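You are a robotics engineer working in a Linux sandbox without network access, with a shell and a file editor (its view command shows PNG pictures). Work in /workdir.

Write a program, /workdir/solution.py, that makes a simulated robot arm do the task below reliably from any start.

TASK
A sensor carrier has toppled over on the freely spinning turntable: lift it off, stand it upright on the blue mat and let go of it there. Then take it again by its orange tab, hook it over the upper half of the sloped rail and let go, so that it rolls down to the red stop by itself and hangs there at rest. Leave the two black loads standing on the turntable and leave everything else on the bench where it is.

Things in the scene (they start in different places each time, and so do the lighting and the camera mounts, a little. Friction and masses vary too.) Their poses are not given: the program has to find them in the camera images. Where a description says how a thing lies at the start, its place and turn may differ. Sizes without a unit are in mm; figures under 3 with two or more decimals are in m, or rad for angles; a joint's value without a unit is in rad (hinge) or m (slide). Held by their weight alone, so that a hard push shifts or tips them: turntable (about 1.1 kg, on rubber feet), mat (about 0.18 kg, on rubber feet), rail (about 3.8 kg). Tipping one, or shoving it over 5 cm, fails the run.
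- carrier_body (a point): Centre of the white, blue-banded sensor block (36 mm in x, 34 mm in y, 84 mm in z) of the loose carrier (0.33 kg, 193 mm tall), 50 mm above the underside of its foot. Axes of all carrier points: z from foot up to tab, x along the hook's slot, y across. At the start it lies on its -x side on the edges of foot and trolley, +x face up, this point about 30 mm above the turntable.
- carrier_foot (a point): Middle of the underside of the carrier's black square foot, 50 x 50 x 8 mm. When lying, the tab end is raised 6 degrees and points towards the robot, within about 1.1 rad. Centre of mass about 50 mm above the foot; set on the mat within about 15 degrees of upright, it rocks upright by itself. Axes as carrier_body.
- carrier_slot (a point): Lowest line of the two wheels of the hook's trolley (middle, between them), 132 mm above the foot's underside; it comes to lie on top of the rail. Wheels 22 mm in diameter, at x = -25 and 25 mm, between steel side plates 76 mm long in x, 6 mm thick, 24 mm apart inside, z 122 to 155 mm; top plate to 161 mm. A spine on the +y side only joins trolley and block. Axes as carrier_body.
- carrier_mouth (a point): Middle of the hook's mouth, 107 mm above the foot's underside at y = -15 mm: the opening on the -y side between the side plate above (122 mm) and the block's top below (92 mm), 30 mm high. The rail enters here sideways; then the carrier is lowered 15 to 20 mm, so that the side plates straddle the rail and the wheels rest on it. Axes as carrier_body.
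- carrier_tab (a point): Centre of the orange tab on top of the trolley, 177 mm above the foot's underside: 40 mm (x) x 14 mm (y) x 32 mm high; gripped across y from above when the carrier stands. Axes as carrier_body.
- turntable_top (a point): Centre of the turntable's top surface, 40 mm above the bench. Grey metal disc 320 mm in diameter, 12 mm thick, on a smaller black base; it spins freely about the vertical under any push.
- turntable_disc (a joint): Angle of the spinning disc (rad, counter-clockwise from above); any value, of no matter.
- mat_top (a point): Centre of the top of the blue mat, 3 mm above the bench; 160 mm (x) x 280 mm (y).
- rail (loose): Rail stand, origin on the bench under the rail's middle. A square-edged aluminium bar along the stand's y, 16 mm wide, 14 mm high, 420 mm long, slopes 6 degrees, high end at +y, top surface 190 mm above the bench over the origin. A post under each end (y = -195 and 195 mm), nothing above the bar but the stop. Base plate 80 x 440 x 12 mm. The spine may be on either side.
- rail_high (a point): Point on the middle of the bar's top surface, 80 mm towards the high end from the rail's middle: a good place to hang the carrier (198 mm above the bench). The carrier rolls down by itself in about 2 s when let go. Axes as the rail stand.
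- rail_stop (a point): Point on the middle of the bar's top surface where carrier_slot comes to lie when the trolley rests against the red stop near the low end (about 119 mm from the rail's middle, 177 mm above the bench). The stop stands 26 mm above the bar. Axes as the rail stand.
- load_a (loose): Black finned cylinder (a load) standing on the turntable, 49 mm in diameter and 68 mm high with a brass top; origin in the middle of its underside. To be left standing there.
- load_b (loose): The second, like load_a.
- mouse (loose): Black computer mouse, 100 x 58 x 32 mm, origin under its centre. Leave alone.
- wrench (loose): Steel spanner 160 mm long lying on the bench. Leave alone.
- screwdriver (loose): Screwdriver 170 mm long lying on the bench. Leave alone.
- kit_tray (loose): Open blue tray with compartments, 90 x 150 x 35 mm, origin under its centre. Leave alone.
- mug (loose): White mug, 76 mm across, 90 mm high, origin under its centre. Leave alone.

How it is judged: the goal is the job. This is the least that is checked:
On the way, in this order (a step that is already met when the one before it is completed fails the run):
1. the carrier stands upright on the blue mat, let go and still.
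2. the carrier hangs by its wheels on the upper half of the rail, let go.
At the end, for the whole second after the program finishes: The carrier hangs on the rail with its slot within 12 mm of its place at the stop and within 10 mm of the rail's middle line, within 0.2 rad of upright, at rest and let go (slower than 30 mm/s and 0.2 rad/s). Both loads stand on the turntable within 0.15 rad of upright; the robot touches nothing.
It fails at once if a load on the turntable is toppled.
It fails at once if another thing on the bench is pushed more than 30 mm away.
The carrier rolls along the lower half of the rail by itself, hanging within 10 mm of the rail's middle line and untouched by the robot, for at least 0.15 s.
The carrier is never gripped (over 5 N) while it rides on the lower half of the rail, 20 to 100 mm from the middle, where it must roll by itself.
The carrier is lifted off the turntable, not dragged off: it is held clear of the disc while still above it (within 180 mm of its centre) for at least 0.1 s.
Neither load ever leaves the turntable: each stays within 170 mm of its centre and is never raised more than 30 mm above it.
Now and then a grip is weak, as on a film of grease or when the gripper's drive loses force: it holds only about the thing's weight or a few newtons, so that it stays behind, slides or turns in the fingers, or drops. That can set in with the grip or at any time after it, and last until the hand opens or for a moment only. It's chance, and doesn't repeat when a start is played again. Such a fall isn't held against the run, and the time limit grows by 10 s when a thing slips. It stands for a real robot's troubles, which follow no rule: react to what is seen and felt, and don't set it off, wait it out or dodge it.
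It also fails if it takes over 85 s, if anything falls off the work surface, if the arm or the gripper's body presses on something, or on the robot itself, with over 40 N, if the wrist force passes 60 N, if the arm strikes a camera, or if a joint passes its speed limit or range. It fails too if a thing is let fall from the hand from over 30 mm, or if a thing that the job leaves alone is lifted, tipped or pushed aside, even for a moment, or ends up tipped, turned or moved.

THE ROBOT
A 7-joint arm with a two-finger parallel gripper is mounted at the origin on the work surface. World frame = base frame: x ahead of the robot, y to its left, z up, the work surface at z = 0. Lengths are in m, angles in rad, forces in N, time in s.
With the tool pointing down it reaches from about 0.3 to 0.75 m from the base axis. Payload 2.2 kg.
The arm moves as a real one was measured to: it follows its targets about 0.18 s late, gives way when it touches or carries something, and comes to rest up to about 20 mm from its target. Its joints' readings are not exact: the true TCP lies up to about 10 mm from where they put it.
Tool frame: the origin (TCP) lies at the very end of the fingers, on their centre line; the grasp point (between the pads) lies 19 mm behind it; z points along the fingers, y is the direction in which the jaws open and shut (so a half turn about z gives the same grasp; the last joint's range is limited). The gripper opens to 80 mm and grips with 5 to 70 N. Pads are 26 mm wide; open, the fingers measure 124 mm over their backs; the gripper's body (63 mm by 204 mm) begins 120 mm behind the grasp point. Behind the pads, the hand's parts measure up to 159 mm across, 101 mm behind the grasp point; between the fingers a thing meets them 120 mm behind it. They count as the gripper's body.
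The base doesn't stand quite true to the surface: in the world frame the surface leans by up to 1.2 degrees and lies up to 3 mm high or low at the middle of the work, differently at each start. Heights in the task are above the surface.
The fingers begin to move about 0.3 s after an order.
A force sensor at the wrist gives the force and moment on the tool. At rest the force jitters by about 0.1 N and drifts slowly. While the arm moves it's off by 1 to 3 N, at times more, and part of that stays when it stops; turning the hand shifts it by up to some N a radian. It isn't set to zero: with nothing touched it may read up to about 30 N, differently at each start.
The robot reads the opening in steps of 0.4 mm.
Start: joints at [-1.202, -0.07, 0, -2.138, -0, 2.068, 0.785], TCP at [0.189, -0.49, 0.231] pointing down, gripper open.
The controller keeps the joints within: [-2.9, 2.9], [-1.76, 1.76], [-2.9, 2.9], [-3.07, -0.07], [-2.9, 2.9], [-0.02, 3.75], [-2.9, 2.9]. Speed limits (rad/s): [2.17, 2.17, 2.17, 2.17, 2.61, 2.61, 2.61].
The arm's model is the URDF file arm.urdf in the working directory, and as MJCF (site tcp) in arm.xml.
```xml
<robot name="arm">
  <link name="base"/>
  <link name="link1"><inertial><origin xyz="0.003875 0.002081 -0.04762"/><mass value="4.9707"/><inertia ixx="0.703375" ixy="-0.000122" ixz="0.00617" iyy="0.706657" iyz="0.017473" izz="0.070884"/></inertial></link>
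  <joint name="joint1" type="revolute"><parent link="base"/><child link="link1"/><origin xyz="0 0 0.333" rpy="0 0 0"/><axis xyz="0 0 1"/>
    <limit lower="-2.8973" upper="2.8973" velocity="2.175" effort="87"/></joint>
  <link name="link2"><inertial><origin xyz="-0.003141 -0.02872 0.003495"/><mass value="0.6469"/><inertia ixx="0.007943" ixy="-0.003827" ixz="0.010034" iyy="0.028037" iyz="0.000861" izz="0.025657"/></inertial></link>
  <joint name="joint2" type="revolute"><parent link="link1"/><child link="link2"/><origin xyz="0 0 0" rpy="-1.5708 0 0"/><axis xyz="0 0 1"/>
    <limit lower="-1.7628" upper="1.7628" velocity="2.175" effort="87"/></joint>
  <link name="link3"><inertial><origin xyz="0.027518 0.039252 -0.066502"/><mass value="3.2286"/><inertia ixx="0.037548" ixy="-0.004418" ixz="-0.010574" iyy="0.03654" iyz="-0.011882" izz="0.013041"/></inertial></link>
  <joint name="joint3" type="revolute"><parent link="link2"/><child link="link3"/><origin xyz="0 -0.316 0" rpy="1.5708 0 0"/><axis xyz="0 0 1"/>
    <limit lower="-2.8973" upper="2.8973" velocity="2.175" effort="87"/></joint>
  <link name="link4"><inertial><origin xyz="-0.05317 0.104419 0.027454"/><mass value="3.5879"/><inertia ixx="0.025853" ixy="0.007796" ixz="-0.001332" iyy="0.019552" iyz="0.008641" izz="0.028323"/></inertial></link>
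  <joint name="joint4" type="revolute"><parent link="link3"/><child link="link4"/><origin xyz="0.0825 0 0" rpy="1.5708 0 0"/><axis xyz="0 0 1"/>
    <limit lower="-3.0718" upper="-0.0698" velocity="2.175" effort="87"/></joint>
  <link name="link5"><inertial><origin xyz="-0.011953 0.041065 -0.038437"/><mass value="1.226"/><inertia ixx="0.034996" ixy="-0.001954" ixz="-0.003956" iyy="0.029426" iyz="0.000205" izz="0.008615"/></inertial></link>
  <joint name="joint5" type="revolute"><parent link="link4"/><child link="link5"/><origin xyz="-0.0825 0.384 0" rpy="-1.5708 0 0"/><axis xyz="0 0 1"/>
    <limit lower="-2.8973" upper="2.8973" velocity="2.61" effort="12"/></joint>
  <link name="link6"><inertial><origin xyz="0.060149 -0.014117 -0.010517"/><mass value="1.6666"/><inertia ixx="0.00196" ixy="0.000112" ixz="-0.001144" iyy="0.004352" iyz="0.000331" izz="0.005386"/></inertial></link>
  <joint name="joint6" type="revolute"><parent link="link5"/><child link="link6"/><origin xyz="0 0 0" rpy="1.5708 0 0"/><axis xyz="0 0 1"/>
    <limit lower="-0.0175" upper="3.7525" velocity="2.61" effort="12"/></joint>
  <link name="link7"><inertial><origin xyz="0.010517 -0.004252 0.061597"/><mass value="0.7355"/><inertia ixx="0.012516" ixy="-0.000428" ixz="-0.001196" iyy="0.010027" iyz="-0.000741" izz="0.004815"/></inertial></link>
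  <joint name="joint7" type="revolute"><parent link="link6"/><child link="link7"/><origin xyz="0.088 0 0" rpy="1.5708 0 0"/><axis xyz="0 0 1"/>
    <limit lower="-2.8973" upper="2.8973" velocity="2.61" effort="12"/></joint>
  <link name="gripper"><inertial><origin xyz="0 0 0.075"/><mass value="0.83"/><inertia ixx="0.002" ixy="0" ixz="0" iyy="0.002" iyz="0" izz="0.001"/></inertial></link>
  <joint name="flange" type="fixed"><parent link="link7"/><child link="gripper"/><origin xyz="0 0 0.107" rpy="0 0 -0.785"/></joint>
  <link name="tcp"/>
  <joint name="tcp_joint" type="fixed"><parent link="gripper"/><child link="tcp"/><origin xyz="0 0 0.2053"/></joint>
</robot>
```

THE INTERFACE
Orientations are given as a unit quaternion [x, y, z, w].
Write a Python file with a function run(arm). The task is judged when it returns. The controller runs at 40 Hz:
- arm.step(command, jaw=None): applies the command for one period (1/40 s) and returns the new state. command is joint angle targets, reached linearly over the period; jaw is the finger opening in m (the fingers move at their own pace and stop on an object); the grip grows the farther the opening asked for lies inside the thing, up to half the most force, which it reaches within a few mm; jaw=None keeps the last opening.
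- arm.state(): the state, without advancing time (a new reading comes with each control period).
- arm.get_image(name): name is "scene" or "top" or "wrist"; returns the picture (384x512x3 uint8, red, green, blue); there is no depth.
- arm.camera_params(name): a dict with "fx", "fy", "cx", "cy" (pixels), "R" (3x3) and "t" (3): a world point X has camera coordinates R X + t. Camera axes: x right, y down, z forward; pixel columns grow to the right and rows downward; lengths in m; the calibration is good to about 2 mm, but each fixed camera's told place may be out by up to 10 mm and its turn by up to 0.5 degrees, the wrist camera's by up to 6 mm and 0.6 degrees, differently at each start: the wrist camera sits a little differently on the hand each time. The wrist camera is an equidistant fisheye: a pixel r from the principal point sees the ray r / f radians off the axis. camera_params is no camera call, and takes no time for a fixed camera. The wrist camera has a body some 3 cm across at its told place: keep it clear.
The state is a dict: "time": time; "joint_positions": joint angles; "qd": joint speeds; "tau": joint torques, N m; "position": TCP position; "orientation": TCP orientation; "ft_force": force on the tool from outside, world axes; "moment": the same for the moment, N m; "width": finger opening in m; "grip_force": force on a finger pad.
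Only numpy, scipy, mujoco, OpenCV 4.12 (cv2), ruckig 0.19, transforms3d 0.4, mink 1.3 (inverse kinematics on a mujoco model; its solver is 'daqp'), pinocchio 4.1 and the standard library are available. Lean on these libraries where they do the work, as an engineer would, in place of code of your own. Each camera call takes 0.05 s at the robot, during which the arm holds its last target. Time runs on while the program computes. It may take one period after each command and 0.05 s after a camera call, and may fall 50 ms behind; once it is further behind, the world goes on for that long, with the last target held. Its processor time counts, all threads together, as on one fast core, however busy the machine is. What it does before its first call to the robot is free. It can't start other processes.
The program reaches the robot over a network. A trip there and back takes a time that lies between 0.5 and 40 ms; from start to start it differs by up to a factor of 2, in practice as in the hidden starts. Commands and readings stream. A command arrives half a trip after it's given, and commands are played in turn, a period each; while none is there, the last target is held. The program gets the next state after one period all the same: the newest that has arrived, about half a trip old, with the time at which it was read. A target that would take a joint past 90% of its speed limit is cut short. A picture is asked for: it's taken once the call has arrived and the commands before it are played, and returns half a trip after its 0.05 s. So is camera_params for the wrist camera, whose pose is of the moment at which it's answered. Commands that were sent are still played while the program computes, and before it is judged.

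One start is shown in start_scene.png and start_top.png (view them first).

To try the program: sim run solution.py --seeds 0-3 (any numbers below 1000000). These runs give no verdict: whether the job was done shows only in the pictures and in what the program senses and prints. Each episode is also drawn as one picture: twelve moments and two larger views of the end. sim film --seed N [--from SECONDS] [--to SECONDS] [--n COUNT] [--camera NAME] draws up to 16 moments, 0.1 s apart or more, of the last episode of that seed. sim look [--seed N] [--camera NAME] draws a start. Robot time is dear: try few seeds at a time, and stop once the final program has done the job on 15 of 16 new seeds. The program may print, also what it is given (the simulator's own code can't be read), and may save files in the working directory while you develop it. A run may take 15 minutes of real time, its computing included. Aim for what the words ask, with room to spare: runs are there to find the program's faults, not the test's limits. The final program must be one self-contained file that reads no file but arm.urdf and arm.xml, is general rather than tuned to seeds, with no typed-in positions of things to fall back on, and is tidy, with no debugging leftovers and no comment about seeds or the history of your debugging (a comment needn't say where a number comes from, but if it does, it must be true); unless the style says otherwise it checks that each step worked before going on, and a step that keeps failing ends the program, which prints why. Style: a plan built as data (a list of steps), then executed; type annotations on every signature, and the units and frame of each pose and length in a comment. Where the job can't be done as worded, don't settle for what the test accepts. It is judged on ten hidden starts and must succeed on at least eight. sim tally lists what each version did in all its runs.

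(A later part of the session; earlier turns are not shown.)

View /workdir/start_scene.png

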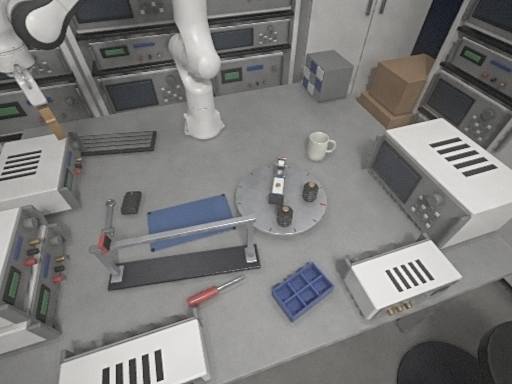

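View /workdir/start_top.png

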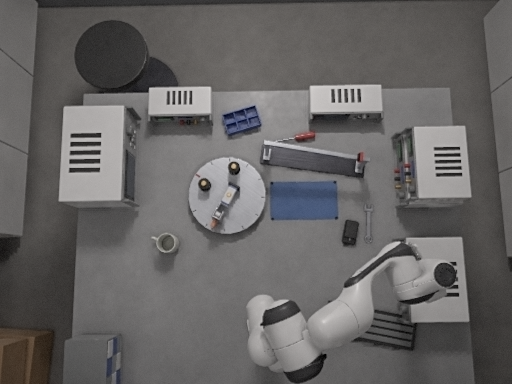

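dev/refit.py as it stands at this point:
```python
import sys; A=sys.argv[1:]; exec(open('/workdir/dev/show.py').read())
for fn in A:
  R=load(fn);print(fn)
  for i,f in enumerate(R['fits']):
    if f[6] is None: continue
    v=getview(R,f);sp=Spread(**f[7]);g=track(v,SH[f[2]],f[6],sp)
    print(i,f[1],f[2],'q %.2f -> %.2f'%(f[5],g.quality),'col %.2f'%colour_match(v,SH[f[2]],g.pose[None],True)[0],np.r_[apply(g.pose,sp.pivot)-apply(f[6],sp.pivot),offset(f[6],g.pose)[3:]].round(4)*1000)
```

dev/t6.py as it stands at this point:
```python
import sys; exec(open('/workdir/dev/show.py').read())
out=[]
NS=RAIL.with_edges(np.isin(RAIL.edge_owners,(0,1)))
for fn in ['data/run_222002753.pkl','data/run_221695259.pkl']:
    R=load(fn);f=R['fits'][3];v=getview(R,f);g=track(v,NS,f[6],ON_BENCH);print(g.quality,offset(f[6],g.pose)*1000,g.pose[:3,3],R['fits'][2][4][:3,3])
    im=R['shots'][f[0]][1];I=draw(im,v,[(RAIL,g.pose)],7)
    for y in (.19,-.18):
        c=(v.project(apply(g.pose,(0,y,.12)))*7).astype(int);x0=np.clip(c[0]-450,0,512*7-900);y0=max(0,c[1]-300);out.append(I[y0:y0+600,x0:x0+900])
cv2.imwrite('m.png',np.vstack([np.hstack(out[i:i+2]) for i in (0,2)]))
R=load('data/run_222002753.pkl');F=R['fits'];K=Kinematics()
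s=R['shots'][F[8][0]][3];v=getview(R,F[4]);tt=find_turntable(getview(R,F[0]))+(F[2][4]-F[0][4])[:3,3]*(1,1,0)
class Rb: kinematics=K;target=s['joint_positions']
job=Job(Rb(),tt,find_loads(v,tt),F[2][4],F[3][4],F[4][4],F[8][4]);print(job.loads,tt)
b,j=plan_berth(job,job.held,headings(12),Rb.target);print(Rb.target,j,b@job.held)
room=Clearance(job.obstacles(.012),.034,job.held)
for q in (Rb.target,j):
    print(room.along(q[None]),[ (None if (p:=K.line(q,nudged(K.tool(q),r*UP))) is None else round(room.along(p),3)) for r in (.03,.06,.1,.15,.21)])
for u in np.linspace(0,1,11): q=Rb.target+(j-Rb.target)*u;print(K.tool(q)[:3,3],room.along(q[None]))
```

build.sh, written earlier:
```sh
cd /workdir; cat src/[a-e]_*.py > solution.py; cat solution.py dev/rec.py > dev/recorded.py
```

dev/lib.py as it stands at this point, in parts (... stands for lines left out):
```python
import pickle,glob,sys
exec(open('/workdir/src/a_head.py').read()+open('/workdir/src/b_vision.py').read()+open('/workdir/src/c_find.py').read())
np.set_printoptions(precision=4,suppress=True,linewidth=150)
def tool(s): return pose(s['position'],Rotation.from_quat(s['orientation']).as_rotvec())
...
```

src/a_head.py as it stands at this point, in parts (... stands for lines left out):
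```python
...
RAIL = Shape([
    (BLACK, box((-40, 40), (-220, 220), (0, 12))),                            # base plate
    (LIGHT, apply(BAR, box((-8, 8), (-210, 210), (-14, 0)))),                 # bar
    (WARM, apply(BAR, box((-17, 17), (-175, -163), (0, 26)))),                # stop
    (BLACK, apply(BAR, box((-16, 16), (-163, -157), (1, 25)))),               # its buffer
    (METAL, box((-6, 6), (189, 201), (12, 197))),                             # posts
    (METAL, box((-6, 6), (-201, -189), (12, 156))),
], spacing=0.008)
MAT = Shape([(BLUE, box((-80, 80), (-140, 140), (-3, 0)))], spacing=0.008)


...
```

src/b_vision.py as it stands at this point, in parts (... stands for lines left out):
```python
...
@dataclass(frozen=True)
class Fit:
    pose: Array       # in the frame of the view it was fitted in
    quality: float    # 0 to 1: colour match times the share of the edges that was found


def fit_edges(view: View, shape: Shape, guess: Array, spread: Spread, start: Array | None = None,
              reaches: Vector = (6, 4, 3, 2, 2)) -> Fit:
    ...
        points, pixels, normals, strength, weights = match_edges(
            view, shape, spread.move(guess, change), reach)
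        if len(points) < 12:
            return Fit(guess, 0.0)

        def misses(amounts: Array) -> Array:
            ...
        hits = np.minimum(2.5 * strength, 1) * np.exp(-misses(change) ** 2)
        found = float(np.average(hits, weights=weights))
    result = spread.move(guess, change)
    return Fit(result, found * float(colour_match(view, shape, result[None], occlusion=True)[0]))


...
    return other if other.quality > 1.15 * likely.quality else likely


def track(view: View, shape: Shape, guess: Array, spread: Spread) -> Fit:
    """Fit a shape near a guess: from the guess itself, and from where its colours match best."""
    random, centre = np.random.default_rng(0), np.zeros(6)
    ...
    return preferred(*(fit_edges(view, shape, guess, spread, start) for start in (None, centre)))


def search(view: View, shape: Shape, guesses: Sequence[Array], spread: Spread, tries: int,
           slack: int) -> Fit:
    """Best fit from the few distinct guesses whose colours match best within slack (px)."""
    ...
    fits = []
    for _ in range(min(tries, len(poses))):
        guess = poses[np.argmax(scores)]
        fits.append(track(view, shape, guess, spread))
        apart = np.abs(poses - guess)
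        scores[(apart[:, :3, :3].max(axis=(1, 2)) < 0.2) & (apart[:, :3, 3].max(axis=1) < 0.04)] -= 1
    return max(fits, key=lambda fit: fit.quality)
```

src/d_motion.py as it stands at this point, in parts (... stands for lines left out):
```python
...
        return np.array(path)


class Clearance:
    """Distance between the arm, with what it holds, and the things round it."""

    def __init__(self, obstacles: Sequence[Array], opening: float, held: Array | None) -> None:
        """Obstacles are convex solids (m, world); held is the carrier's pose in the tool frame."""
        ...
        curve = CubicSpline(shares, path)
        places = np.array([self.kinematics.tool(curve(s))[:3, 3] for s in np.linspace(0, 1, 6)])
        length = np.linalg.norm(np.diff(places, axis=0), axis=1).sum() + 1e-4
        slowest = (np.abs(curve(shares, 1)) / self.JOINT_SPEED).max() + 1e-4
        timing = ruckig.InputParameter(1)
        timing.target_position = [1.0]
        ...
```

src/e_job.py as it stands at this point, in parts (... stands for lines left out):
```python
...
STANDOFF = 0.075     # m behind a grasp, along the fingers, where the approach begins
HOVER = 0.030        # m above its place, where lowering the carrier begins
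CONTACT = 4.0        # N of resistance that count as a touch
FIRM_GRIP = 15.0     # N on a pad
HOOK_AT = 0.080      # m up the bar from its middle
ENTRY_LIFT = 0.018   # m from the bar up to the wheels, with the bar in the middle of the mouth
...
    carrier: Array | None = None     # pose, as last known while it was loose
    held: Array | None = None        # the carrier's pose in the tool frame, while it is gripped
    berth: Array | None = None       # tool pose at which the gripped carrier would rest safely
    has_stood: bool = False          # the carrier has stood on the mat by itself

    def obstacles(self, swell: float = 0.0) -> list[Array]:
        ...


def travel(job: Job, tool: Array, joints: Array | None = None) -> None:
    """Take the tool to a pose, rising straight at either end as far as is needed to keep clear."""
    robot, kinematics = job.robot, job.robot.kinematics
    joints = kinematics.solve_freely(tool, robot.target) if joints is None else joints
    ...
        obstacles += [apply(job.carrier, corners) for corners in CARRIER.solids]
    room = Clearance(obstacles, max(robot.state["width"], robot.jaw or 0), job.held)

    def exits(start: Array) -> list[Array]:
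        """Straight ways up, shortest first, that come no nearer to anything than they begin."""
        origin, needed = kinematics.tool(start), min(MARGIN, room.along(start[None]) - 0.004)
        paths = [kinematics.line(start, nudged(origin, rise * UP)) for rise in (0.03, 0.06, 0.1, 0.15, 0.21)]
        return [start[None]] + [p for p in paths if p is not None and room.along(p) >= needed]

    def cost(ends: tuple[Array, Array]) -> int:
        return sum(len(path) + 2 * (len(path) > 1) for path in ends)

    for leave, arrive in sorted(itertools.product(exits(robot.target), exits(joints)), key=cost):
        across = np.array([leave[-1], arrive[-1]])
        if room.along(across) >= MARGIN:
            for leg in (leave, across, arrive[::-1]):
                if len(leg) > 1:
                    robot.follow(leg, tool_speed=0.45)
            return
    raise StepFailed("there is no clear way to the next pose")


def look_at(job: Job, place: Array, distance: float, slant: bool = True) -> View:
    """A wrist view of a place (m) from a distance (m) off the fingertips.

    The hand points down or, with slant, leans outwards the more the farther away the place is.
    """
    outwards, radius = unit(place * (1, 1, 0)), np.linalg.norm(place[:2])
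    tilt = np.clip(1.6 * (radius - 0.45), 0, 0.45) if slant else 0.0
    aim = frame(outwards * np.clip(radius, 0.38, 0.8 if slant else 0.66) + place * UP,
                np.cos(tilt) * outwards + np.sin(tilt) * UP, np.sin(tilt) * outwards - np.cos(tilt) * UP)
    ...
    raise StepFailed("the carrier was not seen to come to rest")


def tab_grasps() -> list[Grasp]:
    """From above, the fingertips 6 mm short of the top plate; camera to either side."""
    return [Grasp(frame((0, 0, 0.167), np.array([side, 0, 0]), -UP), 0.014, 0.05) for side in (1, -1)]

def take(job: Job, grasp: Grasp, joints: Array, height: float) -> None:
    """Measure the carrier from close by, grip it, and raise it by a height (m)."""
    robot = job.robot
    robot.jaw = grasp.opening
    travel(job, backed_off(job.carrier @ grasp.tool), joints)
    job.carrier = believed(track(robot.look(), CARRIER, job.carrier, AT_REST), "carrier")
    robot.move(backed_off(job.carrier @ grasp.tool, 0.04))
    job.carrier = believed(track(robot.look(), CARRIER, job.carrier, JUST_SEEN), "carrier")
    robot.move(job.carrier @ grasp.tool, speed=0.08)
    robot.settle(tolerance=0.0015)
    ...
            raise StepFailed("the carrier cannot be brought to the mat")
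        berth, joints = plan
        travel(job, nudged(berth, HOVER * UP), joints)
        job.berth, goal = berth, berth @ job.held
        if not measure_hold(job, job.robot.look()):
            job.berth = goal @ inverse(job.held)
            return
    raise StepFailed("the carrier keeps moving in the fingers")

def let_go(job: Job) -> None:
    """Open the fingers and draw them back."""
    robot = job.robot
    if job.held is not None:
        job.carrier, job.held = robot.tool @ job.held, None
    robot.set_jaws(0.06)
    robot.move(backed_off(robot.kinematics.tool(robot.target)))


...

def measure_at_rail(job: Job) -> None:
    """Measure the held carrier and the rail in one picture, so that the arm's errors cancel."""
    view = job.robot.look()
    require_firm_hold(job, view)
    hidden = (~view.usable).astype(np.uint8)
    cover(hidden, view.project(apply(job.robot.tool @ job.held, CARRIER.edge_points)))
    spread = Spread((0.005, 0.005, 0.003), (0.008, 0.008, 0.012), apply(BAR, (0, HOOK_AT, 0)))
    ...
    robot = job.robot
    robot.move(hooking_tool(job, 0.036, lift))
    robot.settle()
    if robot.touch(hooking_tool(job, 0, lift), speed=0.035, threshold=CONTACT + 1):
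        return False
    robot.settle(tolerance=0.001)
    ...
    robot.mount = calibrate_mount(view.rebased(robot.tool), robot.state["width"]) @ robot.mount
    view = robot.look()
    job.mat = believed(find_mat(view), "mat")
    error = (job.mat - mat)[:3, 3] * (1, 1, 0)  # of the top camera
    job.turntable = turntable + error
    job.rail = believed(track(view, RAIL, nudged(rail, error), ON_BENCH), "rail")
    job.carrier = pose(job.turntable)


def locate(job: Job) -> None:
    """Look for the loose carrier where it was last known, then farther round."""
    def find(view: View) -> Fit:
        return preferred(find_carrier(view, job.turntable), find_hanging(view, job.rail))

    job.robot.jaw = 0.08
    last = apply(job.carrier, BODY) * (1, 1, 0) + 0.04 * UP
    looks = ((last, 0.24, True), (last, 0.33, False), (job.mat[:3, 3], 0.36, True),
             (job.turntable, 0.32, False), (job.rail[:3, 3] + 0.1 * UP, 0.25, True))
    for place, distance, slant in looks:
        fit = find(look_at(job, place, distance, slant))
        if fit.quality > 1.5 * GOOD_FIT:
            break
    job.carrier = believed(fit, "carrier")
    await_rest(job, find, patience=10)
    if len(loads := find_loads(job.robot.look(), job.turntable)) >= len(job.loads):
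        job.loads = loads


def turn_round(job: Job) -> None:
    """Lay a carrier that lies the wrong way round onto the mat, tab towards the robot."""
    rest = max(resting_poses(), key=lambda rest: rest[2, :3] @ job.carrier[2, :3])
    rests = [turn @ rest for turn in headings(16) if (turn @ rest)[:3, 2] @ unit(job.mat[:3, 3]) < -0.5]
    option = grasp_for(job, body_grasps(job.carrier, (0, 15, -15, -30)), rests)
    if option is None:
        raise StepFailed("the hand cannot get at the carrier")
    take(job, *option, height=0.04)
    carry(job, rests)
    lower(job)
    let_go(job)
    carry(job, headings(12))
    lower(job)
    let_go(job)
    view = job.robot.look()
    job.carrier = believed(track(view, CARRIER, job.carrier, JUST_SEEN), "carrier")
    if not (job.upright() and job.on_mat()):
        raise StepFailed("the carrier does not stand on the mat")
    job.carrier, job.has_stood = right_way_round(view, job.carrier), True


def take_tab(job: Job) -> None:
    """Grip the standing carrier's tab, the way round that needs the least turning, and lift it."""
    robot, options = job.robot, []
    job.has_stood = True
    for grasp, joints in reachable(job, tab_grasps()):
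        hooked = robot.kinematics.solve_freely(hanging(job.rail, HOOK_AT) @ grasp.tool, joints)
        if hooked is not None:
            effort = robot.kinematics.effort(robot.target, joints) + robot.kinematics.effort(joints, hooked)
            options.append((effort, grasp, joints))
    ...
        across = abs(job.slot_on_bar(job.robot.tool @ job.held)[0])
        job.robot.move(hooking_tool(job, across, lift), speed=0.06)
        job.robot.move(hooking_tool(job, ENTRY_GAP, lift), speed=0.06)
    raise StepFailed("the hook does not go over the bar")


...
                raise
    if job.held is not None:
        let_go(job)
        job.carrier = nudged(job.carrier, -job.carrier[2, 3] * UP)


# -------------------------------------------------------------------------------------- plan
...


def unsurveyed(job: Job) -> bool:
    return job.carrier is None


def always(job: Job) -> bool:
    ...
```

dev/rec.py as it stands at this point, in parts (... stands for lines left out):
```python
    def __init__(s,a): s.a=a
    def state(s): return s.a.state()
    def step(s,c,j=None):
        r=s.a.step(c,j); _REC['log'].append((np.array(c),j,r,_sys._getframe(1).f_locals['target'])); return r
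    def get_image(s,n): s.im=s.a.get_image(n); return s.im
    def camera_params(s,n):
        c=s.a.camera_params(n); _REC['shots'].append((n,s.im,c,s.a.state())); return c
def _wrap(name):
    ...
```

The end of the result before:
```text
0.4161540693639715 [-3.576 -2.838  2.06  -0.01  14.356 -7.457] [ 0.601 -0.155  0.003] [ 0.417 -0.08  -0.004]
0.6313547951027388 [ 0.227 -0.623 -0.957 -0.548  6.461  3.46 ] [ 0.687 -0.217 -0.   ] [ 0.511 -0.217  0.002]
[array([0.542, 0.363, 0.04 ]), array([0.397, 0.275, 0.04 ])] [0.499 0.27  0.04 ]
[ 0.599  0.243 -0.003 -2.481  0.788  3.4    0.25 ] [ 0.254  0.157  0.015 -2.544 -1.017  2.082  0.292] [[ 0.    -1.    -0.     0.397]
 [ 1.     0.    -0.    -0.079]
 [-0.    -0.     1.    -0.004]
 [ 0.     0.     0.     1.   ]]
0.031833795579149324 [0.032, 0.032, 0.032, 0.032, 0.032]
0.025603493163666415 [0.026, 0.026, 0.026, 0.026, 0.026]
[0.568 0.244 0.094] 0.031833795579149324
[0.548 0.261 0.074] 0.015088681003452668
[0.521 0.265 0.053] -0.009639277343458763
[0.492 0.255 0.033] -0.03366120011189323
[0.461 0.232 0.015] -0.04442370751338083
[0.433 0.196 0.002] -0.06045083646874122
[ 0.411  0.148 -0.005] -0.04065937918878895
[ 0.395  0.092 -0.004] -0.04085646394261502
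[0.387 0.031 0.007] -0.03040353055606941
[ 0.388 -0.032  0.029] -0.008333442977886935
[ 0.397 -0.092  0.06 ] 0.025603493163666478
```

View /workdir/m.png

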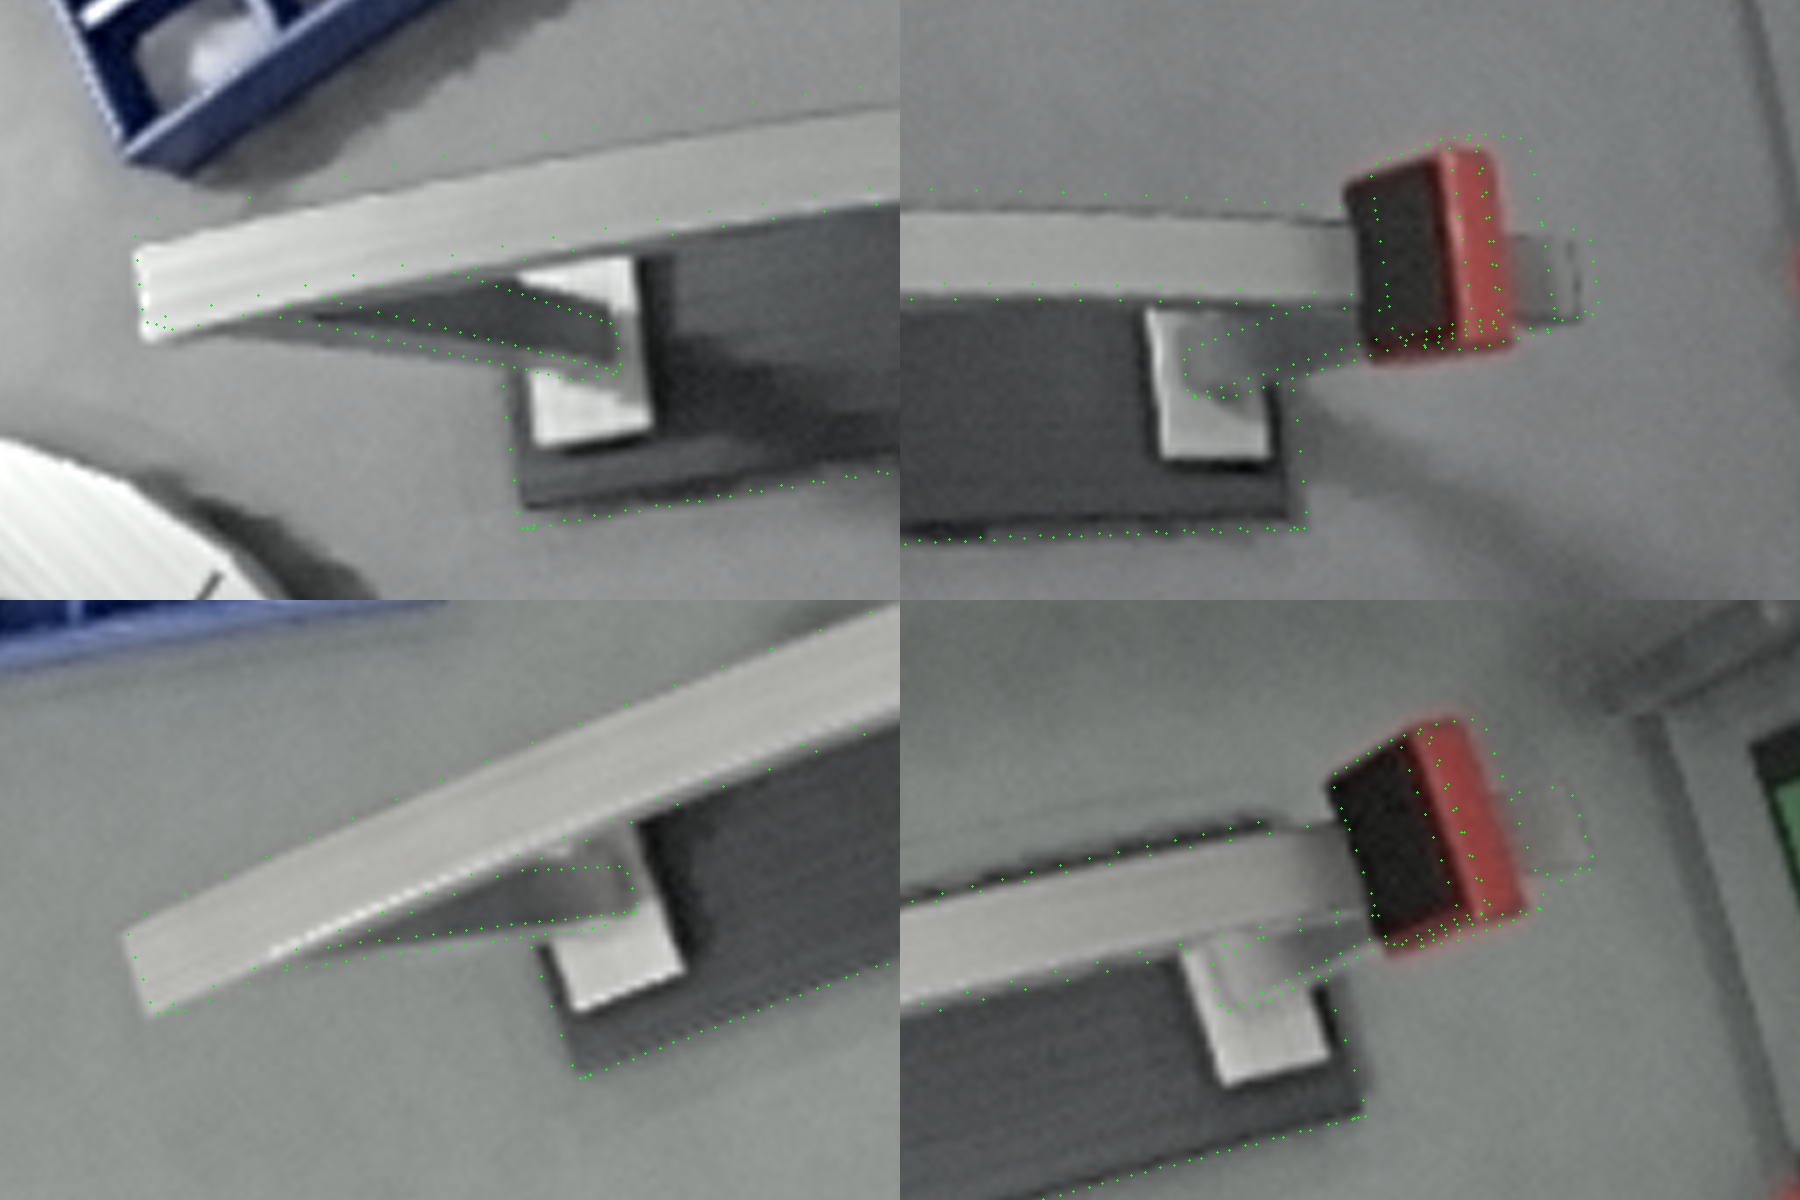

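```bash
cd /workdir; python - <<'E'
def sub(f,*pairs):
    s=open(f).read()
    for a,b in pairs:
        assert a in s,a
        s=s.replace(a,b)
    open(f,'w').write(s)
def between(f,a,b,new):
    s=open(f).read();i=s.index(a);j=s.index(b,i);open(f,'w').write(s[:i]+new+s[j:])
sub('src/a_head.py',("(-17, 17), (-175, -163), (0, 26)","(-18, 18), (-171, -159), (-2, 26)"),("(-16, 16), (-163, -157), (1, 25)","(-17, 17), (-159, -157), (-2, 25)"),
("MAT = Shape(","""RAIL = RAIL.with_edges((RAIL.edge_owners == 0)  # the plate and the bar's top: its sides may be dark
                       | (np.abs(apply(inverse(BAR), RAIL.edge_points)[:, 2]) < 1e-4)
                       & (RAIL.edge_owners == 1))
MAT = Shape("""))
sub('src/b_vision.py',('''    quality: float    # 0 to 1: colour match times the share of the edges that was found
''','''    quality: float    # 0 to 1: colour match times the share of the edges that was found
    change: Array | None = None  # from the guess, in standard deviations (see Spread.move)
'''),("occlusion=True)[0]))","occlusion=True)[0]),\n               change)"),("return Fit(guess, 0.0)","return Fit(guess, 0.0, np.zeros(6))"))
between('src/b_vision.py','def track(','def search(','''def track(view: View, shape: Shape, guess: Array, spread: Spread, restarts: int = 4) -> Fit:
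    """Fit a shape near a guess.

    Fitting starts from the guess and from where the colours match best. As edges can latch onto
    their neighbours, it then restarts from poses that look a few pixels different from the best.
    """
    def merit(fit: Fit) -> float:
        return fit.quality * np.exp(-0.01 * fit.change @ fit.change)

    random, centre = np.random.default_rng(0), np.zeros(6)
    for scale, slack in ((1.2, 3), (0.5, 2), (0.25, 1)):
        amounts = centre + scale * random.standard_normal((120, 6))
        scores = colour_match(view.lenient(slack), shape, spread.move(guess, amounts))
        centre = amounts[np.argsort(0.003 * np.sum(amounts ** 2, axis=1) - scores)[:4]].mean(axis=0)
    best = max((fit_edges(view, shape, guess, spread, start) for start in (None, centre)), key=merit)

    pixels = np.array([view.project(apply(moved, shape.edge_points))
                       for moved in spread.move(guess, best.change + np.eye(7, 6))])
    slopes = (pixels[:6] - pixels[6]).reshape(6, -1) / np.sqrt(len(shape.edge_points))
    visibility, ways = np.linalg.eigh(slopes @ slopes.T)  # px^2 per variance, along each way
    hops = [sign * ways[:, i] * min(1.5, 2.5 / np.sqrt(visibility[i]))
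            for i in np.argsort(np.abs(np.log(visibility / 4))) for sign in (1, -1)]
    for hop in hops[:restarts]:
        best = max(best, fit_edges(view, shape, guess, spread, best.change + hop, (3, 2, 2)), key=merit)
    return best


''')
sub('src/b_vision.py',("fits.append(track(view, shape, guess, spread))","fits.append(track(view, shape, guess, spread, restarts=0))"),
("    return max(fits, key=lambda fit: fit.quality)\n","    best = max(fits, key=lambda fit: fit.quality)\n    return track(view, shape, best.pose, spread) if best.quality > 0.1 else best\n"))
sub('src/d_motion.py',('''

class Clearance:''','''
    def sweep(self, start: Array, end: Array, arch: float) -> Array:
        """Joint path between two sets of joints on which the tool swings round the base.

        The tool's height and its distance from the base change evenly, but for an arch (m).
        """
        ends = np.array([self.tool(joints)[:3, 3] for joints in (start, end)])
        polar = np.c_[np.hypot(ends[:, 0], ends[:, 1]), np.arctan2(ends[:, 1], ends[:, 0]), ends[:, 2]]
        path = np.linspace(start, end, 9)
        for index, (radius, bearing, height) in enumerate(np.linspace(*polar, 9)[1:-1], 1):
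            tool = self.tool(path[index])
            tool[:3, 3] = (radius * np.cos(bearing), radius * np.sin(bearing),
                           height + arch * np.sin(np.pi * index / 8))
            if (joints := self.solve(tool, path[index], settled=False)) is None:
                return np.linspace(start, end, 9)
            path[index] = joints
        return path


class Clearance:'''),
("slowest = (np.abs(curve(shares, 1)) / self.JOINT_SPEED).max() + 1e-4","slowest = (np.abs(curve(np.linspace(0, 1, 40), 1)) / self.JOINT_SPEED).max() + 1e-4"))
between('src/e_job.py','    def exits(','def look_at(','''    def exits(start: Array) -> list[Array]:
        """No way at all, and the clear straight ways up, or up and back along the fingers."""
        origin, needed = kinematics.tool(start), min(0.007, room.along(start[None]) - 0.004)
        ends = [nudged(backed_off(origin, back), rise * UP) for back, rise in
                ((0, 0.04), (0, 0.08), (0.05, 0.08), (0, 0.14), (0.05, 0.16), (0, 0.2))]
        paths = [kinematics.line(start, end) for end in ends]
        return [start[None]] + [p for p in paths if p is not None and room.along(p) >= needed]

    def roomy(paths: Sequence[Array]) -> list[Array]:
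        return [path for path in paths if room.along(path[-1:]) >= MARGIN]

    def cost(route: tuple[Array, Array, float]) -> float:
        return sum(len(path) + 3 * (len(path) > 1) for path in route[:2]) + 40 * route[2]

    routes = itertools.product(roomy(exits(robot.target)), roomy(exits(joints)), (0, 0.04, 0.1))
    for leave, arrive, arch in sorted(routes, key=cost):
        across = kinematics.sweep(leave[-1], arrive[-1], arch)
        if room.along(across) >= MARGIN:
            for leg in (leave, across, arrive[::-1]):
                if len(leg) > 1:
                    robot.follow(leg, tool_speed=0.45)
            return
    raise StepFailed("there is no clear way to the next pose")


''')
sub('src/e_job.py',("rising straight at either end as far as is needed to keep clear","by the shortest of some routes that keeps clear of everything"),
("    has_stood: bool","    hint: Array | None = None        # m: where to begin a search for the carrier\n    has_stood: bool"),
("speed=0.035, threshold=CONTACT + 1)","speed=0.025, threshold=SNAG)"),
("FIRM_GRIP =","SNAG = 2.5           # N sideways on the bar: well below what would rock the rail stand\nFIRM_GRIP ="),
("    job.carrier = pose(job.turntable)\n","    job.hint = job.turntable\n"),
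("    return job.carrier is None\n","    return job.hint is None\n"),
("        job.berth, goal = berth, berth @ job.held\n","        job.berth, job.carrier = berth, berth @ job.held\n"),
("job.berth = goal @ inverse(job.held)","job.berth = job.carrier @ inverse(job.held)"),
("    error = (job.mat - mat)[:3, 3] * (1, 1, 0)  # of the top camera\n    job.turntable = turntable + error\n","    error = (job.mat - mat)[:3, 3]  # of the top camera\n    job.turntable = turntable + error * (1, 1, 0)\n"),
('''    robot = job.robot
    if job.held is not None:
        job.carrier, job.held = robot.tool @ job.held, None
    robot.set_jaws(0.06)
''','''    robot = job.robot
    if robot.gripped is not None:
        job.carrier = robot.tool @ job.held
    job.hint, job.held = apply(robot.tool @ job.held, BODY), None
    robot.set_jaws(0.06)
'''),
("        job.carrier = nudged(job.carrier, -job.carrier[2, 3] * UP)\n",""),
('''    view = job.robot.look()
    job.carrier = believed(track(view, CARRIER, job.carrier, JUST_SEEN), "carrier")
    if not (job.upright()''','''    job.carrier = believed(track(job.robot.look(), CARRIER, job.carrier, JUST_SEEN), "carrier")
    if not (job.upright()'''),
("    job.carrier, job.has_stood = right_way_round(view, job.carrier), True\n","    job.has_stood = True\n"),
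('''    robot, options = job.robot, []
    job.has_stood = True
''','''    robot, options = job.robot, []
    job.has_stood = True
    if not job.facing_known:
        find_facing(job)
'''),
("    has_stood: bool","    facing_known: bool = False       # carrier is not the half turn about its z of the true pose\n    has_stood: bool"),
('''def tab_grasps''','''def find_facing(job: Job) -> None:
    """Look at the standing carrier from one end of its slot, to see on which side the spine is."""
    robot, cos, sin = job.robot, np.cos(0.65), np.sin(0.65)
    tools = [job.carrier @ frame((0, 0, 0.09), np.array([side * cos, 0, -sin]),
                                 np.array([-side * sin, 0, -cos])) @ pose((-0.02, 0, -0.15))
             for side in (1, -1)]
    middle = (job.mat[:3, 3] + job.turntable) / 2
    tools = [tool for tool in tools if robot.kinematics.solve_freely(tool, robot.target) is not None]
    if not tools:
        raise StepFailed("the camera cannot get a side view of the carrier")
    travel(job, min(tools, key=lambda tool: np.linalg.norm(tool[:3, 3] - middle)))
    view = robot.look()
    job.carrier = right_way_round(view, believed(track(view, CARRIER, job.carrier, AT_REST), "carrier"))
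    job.facing_known = True


def tab_grasps'''),
('''    raise StepFailed("the hook does not go over the bar")''','''    job.facing_known = False
    raise StepFailed("the hook does not go over the bar")'''),
)
between('src/e_job.py','def locate(','def turn_round','''def locate(job: Job) -> None:
    """Find the loose carrier: where it was last left, or else round the hint, or farther off."""
    def find(view: View) -> Fit:
        return preferred(find_carrier(view, job.turntable), find_hanging(view, job.rail))

    robot = job.robot
    if job.carrier is not None:
        fit = track(robot.look(), CARRIER, job.carrier, AT_REST)
        if fit.quality > 2 * GOOD_FIT:
            job.carrier = fit.pose
            await_rest(job, find, patience=10)
            return
    robot.jaw, job.carrier = 0.08, None
    hint = job.hint * (1, 1, 0) + 0.04 * UP
    looks = ((hint, 0.26, True), (hint, 0.34, False), (job.mat[:3, 3], 0.36, True),
             (job.turntable, 0.32, False), (job.rail[:3, 3] + 0.1 * UP, 0.25, True))
    for place, distance, slant in looks:
        fit = find(look_at(job, place, distance, slant))
        if fit.quality > 1.5 * GOOD_FIT:
            break
    job.carrier = believed(fit, "carrier")
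    await_rest(job, find, patience=10)
    job.facing_known = abs(job.carrier[2, 0]) > 0.8  # with an x face up, the boss tells
    if len(loads := find_loads(robot.look(), job.turntable)) >= len(job.loads):
        job.loads = loads


''')
sub('dev/rec.py',("r=s.a.step(c,j);","r=s.a.step(c,j)\n        if r['time']>_LIMIT: raise RuntimeError('time')\n       "),("_run=run;","_LIMIT=78; _run=run;"))
E
sh build.sh; python dev/refit.py data/run_221695259.pkl data/run_222002753.pkl | head -42; cat >> dev/t6.py <<'E'
for arch in (0,.04,.1):
    p=K.sweep(Rb.target,j,arch);print(room.along(p));print(p)
E
sed -i 's/^NS=.*/NS=RAIL/' dev/t6.py; time python dev/t6.py
```

View /workdir/m.png

```text
data/run_221695259.pkl
3 survey R q 0.64 -> 0.77 col 0.90 [ 0.2 -0.5 -0.6 -1.8  4.7  4. ]
5 take C q 0.58 -> 0.60 col 0.86 [-6.1  4.  -1.8  0.2  7.6 13.4]
6 take C q 0.61 -> 0.63 col 0.89 [ 0.1  0.9  1.   1.7 -2.1 -3.6]
7 check_hold C q 0.56 -> 0.59 col 0.86 [ 0.5 -0.3 -0.5  1.1 -1.  -3.5]
8 check_hold C q 0.58 -> 0.59 col 0.86 [ 0.6 -0.3 -0.8  1.2 -3.1 -3.3]
9 check_hold C q 0.48 -> 0.51 col 0.77 [ 0.3 -0.2 -0.2  0.3  0.3 -1.1]
10 check_hold C q 0.50 -> 0.54 col 0.77 [  0.4  -0.2  -0.9   0.3 -17.3  -1.3]
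11 set_down C q 0.43 -> 0.50 col 0.75 [-1.  -0.3 -1.1  3.8 -0.3  3.9]
12 take C q 0.51 -> 0.54 col 0.89 [ -6.7  -7.4  -1.7 -14.8  -8.2 -12.2]
13 take C q 0.65 -> 0.61 col 0.87 [ 0.2  1.  -1.8 -8.5  1.9  0.3]
14 check_hold C q 0.25 -> 0.36 col 0.65 [ 1.  -0.2  0.4  4.5 -0.2 -1.4]
15 check_hold C q 0.54 -> 0.35 col 0.64 [ 0.8 -0.1  1.5  3.9 -0.7 -1.2]
16 check_hold C q 0.58 -> 0.53 col 0.81 [-0.1 -0.1 -0.2  5.5 -7.3  0.2]
17 check_hold C q 0.61 -> 0.54 col 0.81 [  0.2  -0.1  -0.7   5.5 -10.1   0.2]
18 carry_to_rail R q 0.50 -> 0.42 col 0.72 [-1.7 -0.8 -0.  -0.7  2.5  2.4]
19 watch_it_roll C q 0.12 -> 0.24 col 0.71 [-2.2 -0.3 -0.5  3.3 15.2  9.7]
20 watch_it_roll C q 0.19 -> 0.24 col 0.71 [-2.1 -0.2 -0.5  2.2 15.3 10.2]
21 watch_it_roll C q 0.13 -> 0.25 col 0.70 [-2.2 -0.3 -0.5  3.9 13.8  9.8]
22 watch_it_roll C q 0.12 -> 0.24 col 0.70 [-2.1 -0.4 -0.5  2.2 15.2  9.5]
data/run_222002753.pkl
3 survey R q 0.47 -> 0.63 col 0.89 [-3.5 -0.7 -0.6 -0.2  2.9 -9.3]
6 take C q 0.55 -> 0.55 col 0.79 [ -1.9   7.   -0.2   5.2 -10.1  16. ]
7 take C q 0.61 -> 0.61 col 0.85 [-1.6  2.1 -0.7 -0.4 -0.9 -0.2]
8 measure_hold C q 0.60 -> 0.61 col 0.85 [-0.4 -0.2 -0.2 -1.4  2.6  1.3]
9 measure_hold C q 0.60 -> 0.60 col 0.85 [-0.4 -0.2 -0.1 -1.4  4.7  1.2]
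12 take C q 0.57 -> 0.57 col 0.79 [-1.6  7.5  0.9  3.6 -7.8 13.2]
13 take C q 0.60 -> 0.60 col 0.86 [-1.3  1.5 -0.3 -0.3 -1.5 -1. ]
14 measure_hold C q 0.62 -> 0.62 col 0.87 [-0.5 -0.2 -0.1 -1.2  1.4  1.3]
15 measure_hold C q 0.62 -> 0.62 col 0.87 [-0.6 -0.2  0.1 -1.3  4.4  1.2]
18 take C q 0.53 -> 0.56 col 0.78 [-1.3  7.2  0.8  3.8 -9.3 12.9]
19 take C q 0.60 -> 0.61 col 0.86 [-1.5  2.  -0.5 -0.8 -0.7 -3.7]
20 measure_hold C q 0.61 -> 0.61 col 0.86 [-0.4 -0.2 -0.1 -1.   1.5  0.4]
21 measure_hold C q 0.60 -> 0.60 col 0.86 [-0.5 -0.2  0.  -1.   4.5  0.4]
24 take C q 0.51 -> 0.56 col 0.78 [-1.3  7.   0.7  3.6 -7.7 12.9]
25 take C q 0.61 -> 0.62 col 0.87 [-1.6  2.2 -0.3 -2.7 -0.9 -4.3]
26 measure_hold C q 0.60 -> 0.61 col 0.86 [-0.4 -0.2 -0.1 -1.4  1.1  0.4]
27 measure_hold C q 0.60 -> 0.61 col 0.86 [-0.4 -0.2  0.1 -1.4  4.4  0.3]
0.6250364806157211 [-3.537 -0.741 -0.588 -0.229  2.912 -9.349] [ 0.601 -0.153  0.   ] [ 0.417 -0.08  -0.004]
0.7721386907007176 [ 0.211 -0.52  -0.637 -1.75   4.698  4.019] [ 0.687 -0.217 -0.   ] [ 0.511 -0.217  0.002]
[array([0.542, 0.363, 0.04 ]), array([0.397, 0.275, 0.04 ])] [0.499 0.27  0.04 ]
[ 0.599  0.243 -0.003 -2.481  0.788  3.4    0.25 ] [ 0.254  0.157  0.015 -2.544 -1.017  2.082  0.292] [[ 0.    -1.    -0.     0.397]
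 [ 1.     0.    -0.    -0.079]
 [-0.    -0.     1.    -0.004]
 [ 0.     0.     0.     1.   ]]
0.031833795579149324 [0.032, 0.032, 0.032, 0.032, 0.032]
0.025603493163666415 [0.026, 0.026, 0.026, 0.026, 0.026]
[0.568 0.244 0.094] 0.031833795579149324
[0.548 0.261 0.074] 0.015088681003452668
[0.521 0.265 0.053] -0.009639277343458763
[0.492 0.255 0.033] -0.03366120011189323
[0.461 0.232 0.015] -0.04442370751338083
[0.433 0.196 0.002] -0.06045083646874122
[ 0.411  0.148 -0.005] -0.04065937918878895
[ 0.395  0.092 -0.004] -0.04085646394261502
[0.387 0.031 0.007] -0.03040353055606941
[ 0.388 -0.032  0.029] -0.008333442977886935
[ 0.397 -0.092  0.06 ] 0.025603493163666478
0.009192173920341475
[[ 0.599  0.243 -0.003 -2.481  0.788  3.4    0.25 ]
 [ 0.426  0.153  0.011 -2.482  0.872  3.135 -0.162]
 [ 0.274  0.101 -0.018 -2.485  0.489  2.898 -0.123]
 [ 0.174  0.09  -0.026 -2.436  0.205  2.692 -0.132]
 [ 0.127  0.095 -0.027 -2.392 -0.049  2.53  -0.126]
 [ 0.12   0.099 -0.022 -2.381 -0.3    2.407 -0.087]
 [ 0.142  0.103 -0.012 -2.409 -0.553  2.307 -0.004]
 [ 0.188  0.115 -0.001 -2.468 -0.8    2.206  0.125]
 [ 0.254  0.157  0.015 -2.544 -1.017  2.082  0.292]]
0.025603493163666415
[[ 0.599  0.243 -0.003 -2.481  0.788  3.4    0.25 ]
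 [ 0.418  0.107 -0.006 -2.51   0.696  3.111 -0.006]
 [ 0.264  0.032 -0.024 -2.485  0.398  2.832 -0.043]
 [ 0.169  0.011 -0.028 -2.419  0.17   2.597 -0.1  ]
 [ 0.128  0.016 -0.027 -2.368 -0.047  2.427 -0.13 ]
 [ 0.125  0.026 -0.021 -2.361 -0.274  2.317 -0.117]
 [ 0.148  0.042 -0.011 -2.4   -0.521  2.245 -0.044]
 [ 0.192  0.077 -0.    -2.47  -0.779  2.179  0.095]
 [ 0.254  0.157  0.015 -2.544 -1.017  2.082  0.292]]
0.025603493163666415
[[ 0.599  0.243 -0.003 -2.481  0.788  3.4    0.25 ]
 [ 0.398  0.043 -0.02  -2.53   0.492  3.065  0.169]
 [ 0.249 -0.06  -0.027 -2.466  0.305  2.725  0.04 ]
 [ 0.165 -0.087 -0.03  -2.371  0.136  2.452 -0.065]
 [ 0.131 -0.081 -0.027 -2.308 -0.043  2.271 -0.136]
 [ 0.133 -0.065 -0.02  -2.31  -0.246  2.178 -0.155]
 [ 0.157 -0.039 -0.01  -2.375 -0.482  2.149 -0.099]
 [ 0.198  0.023  0.001 -2.468 -0.749  2.136  0.053]
 [ 0.254  0.157  0.015 -2.544 -1.017  2.082  0.292]]

real	0m1.518s
user	0m1.929s
sys	0m0.160s
```

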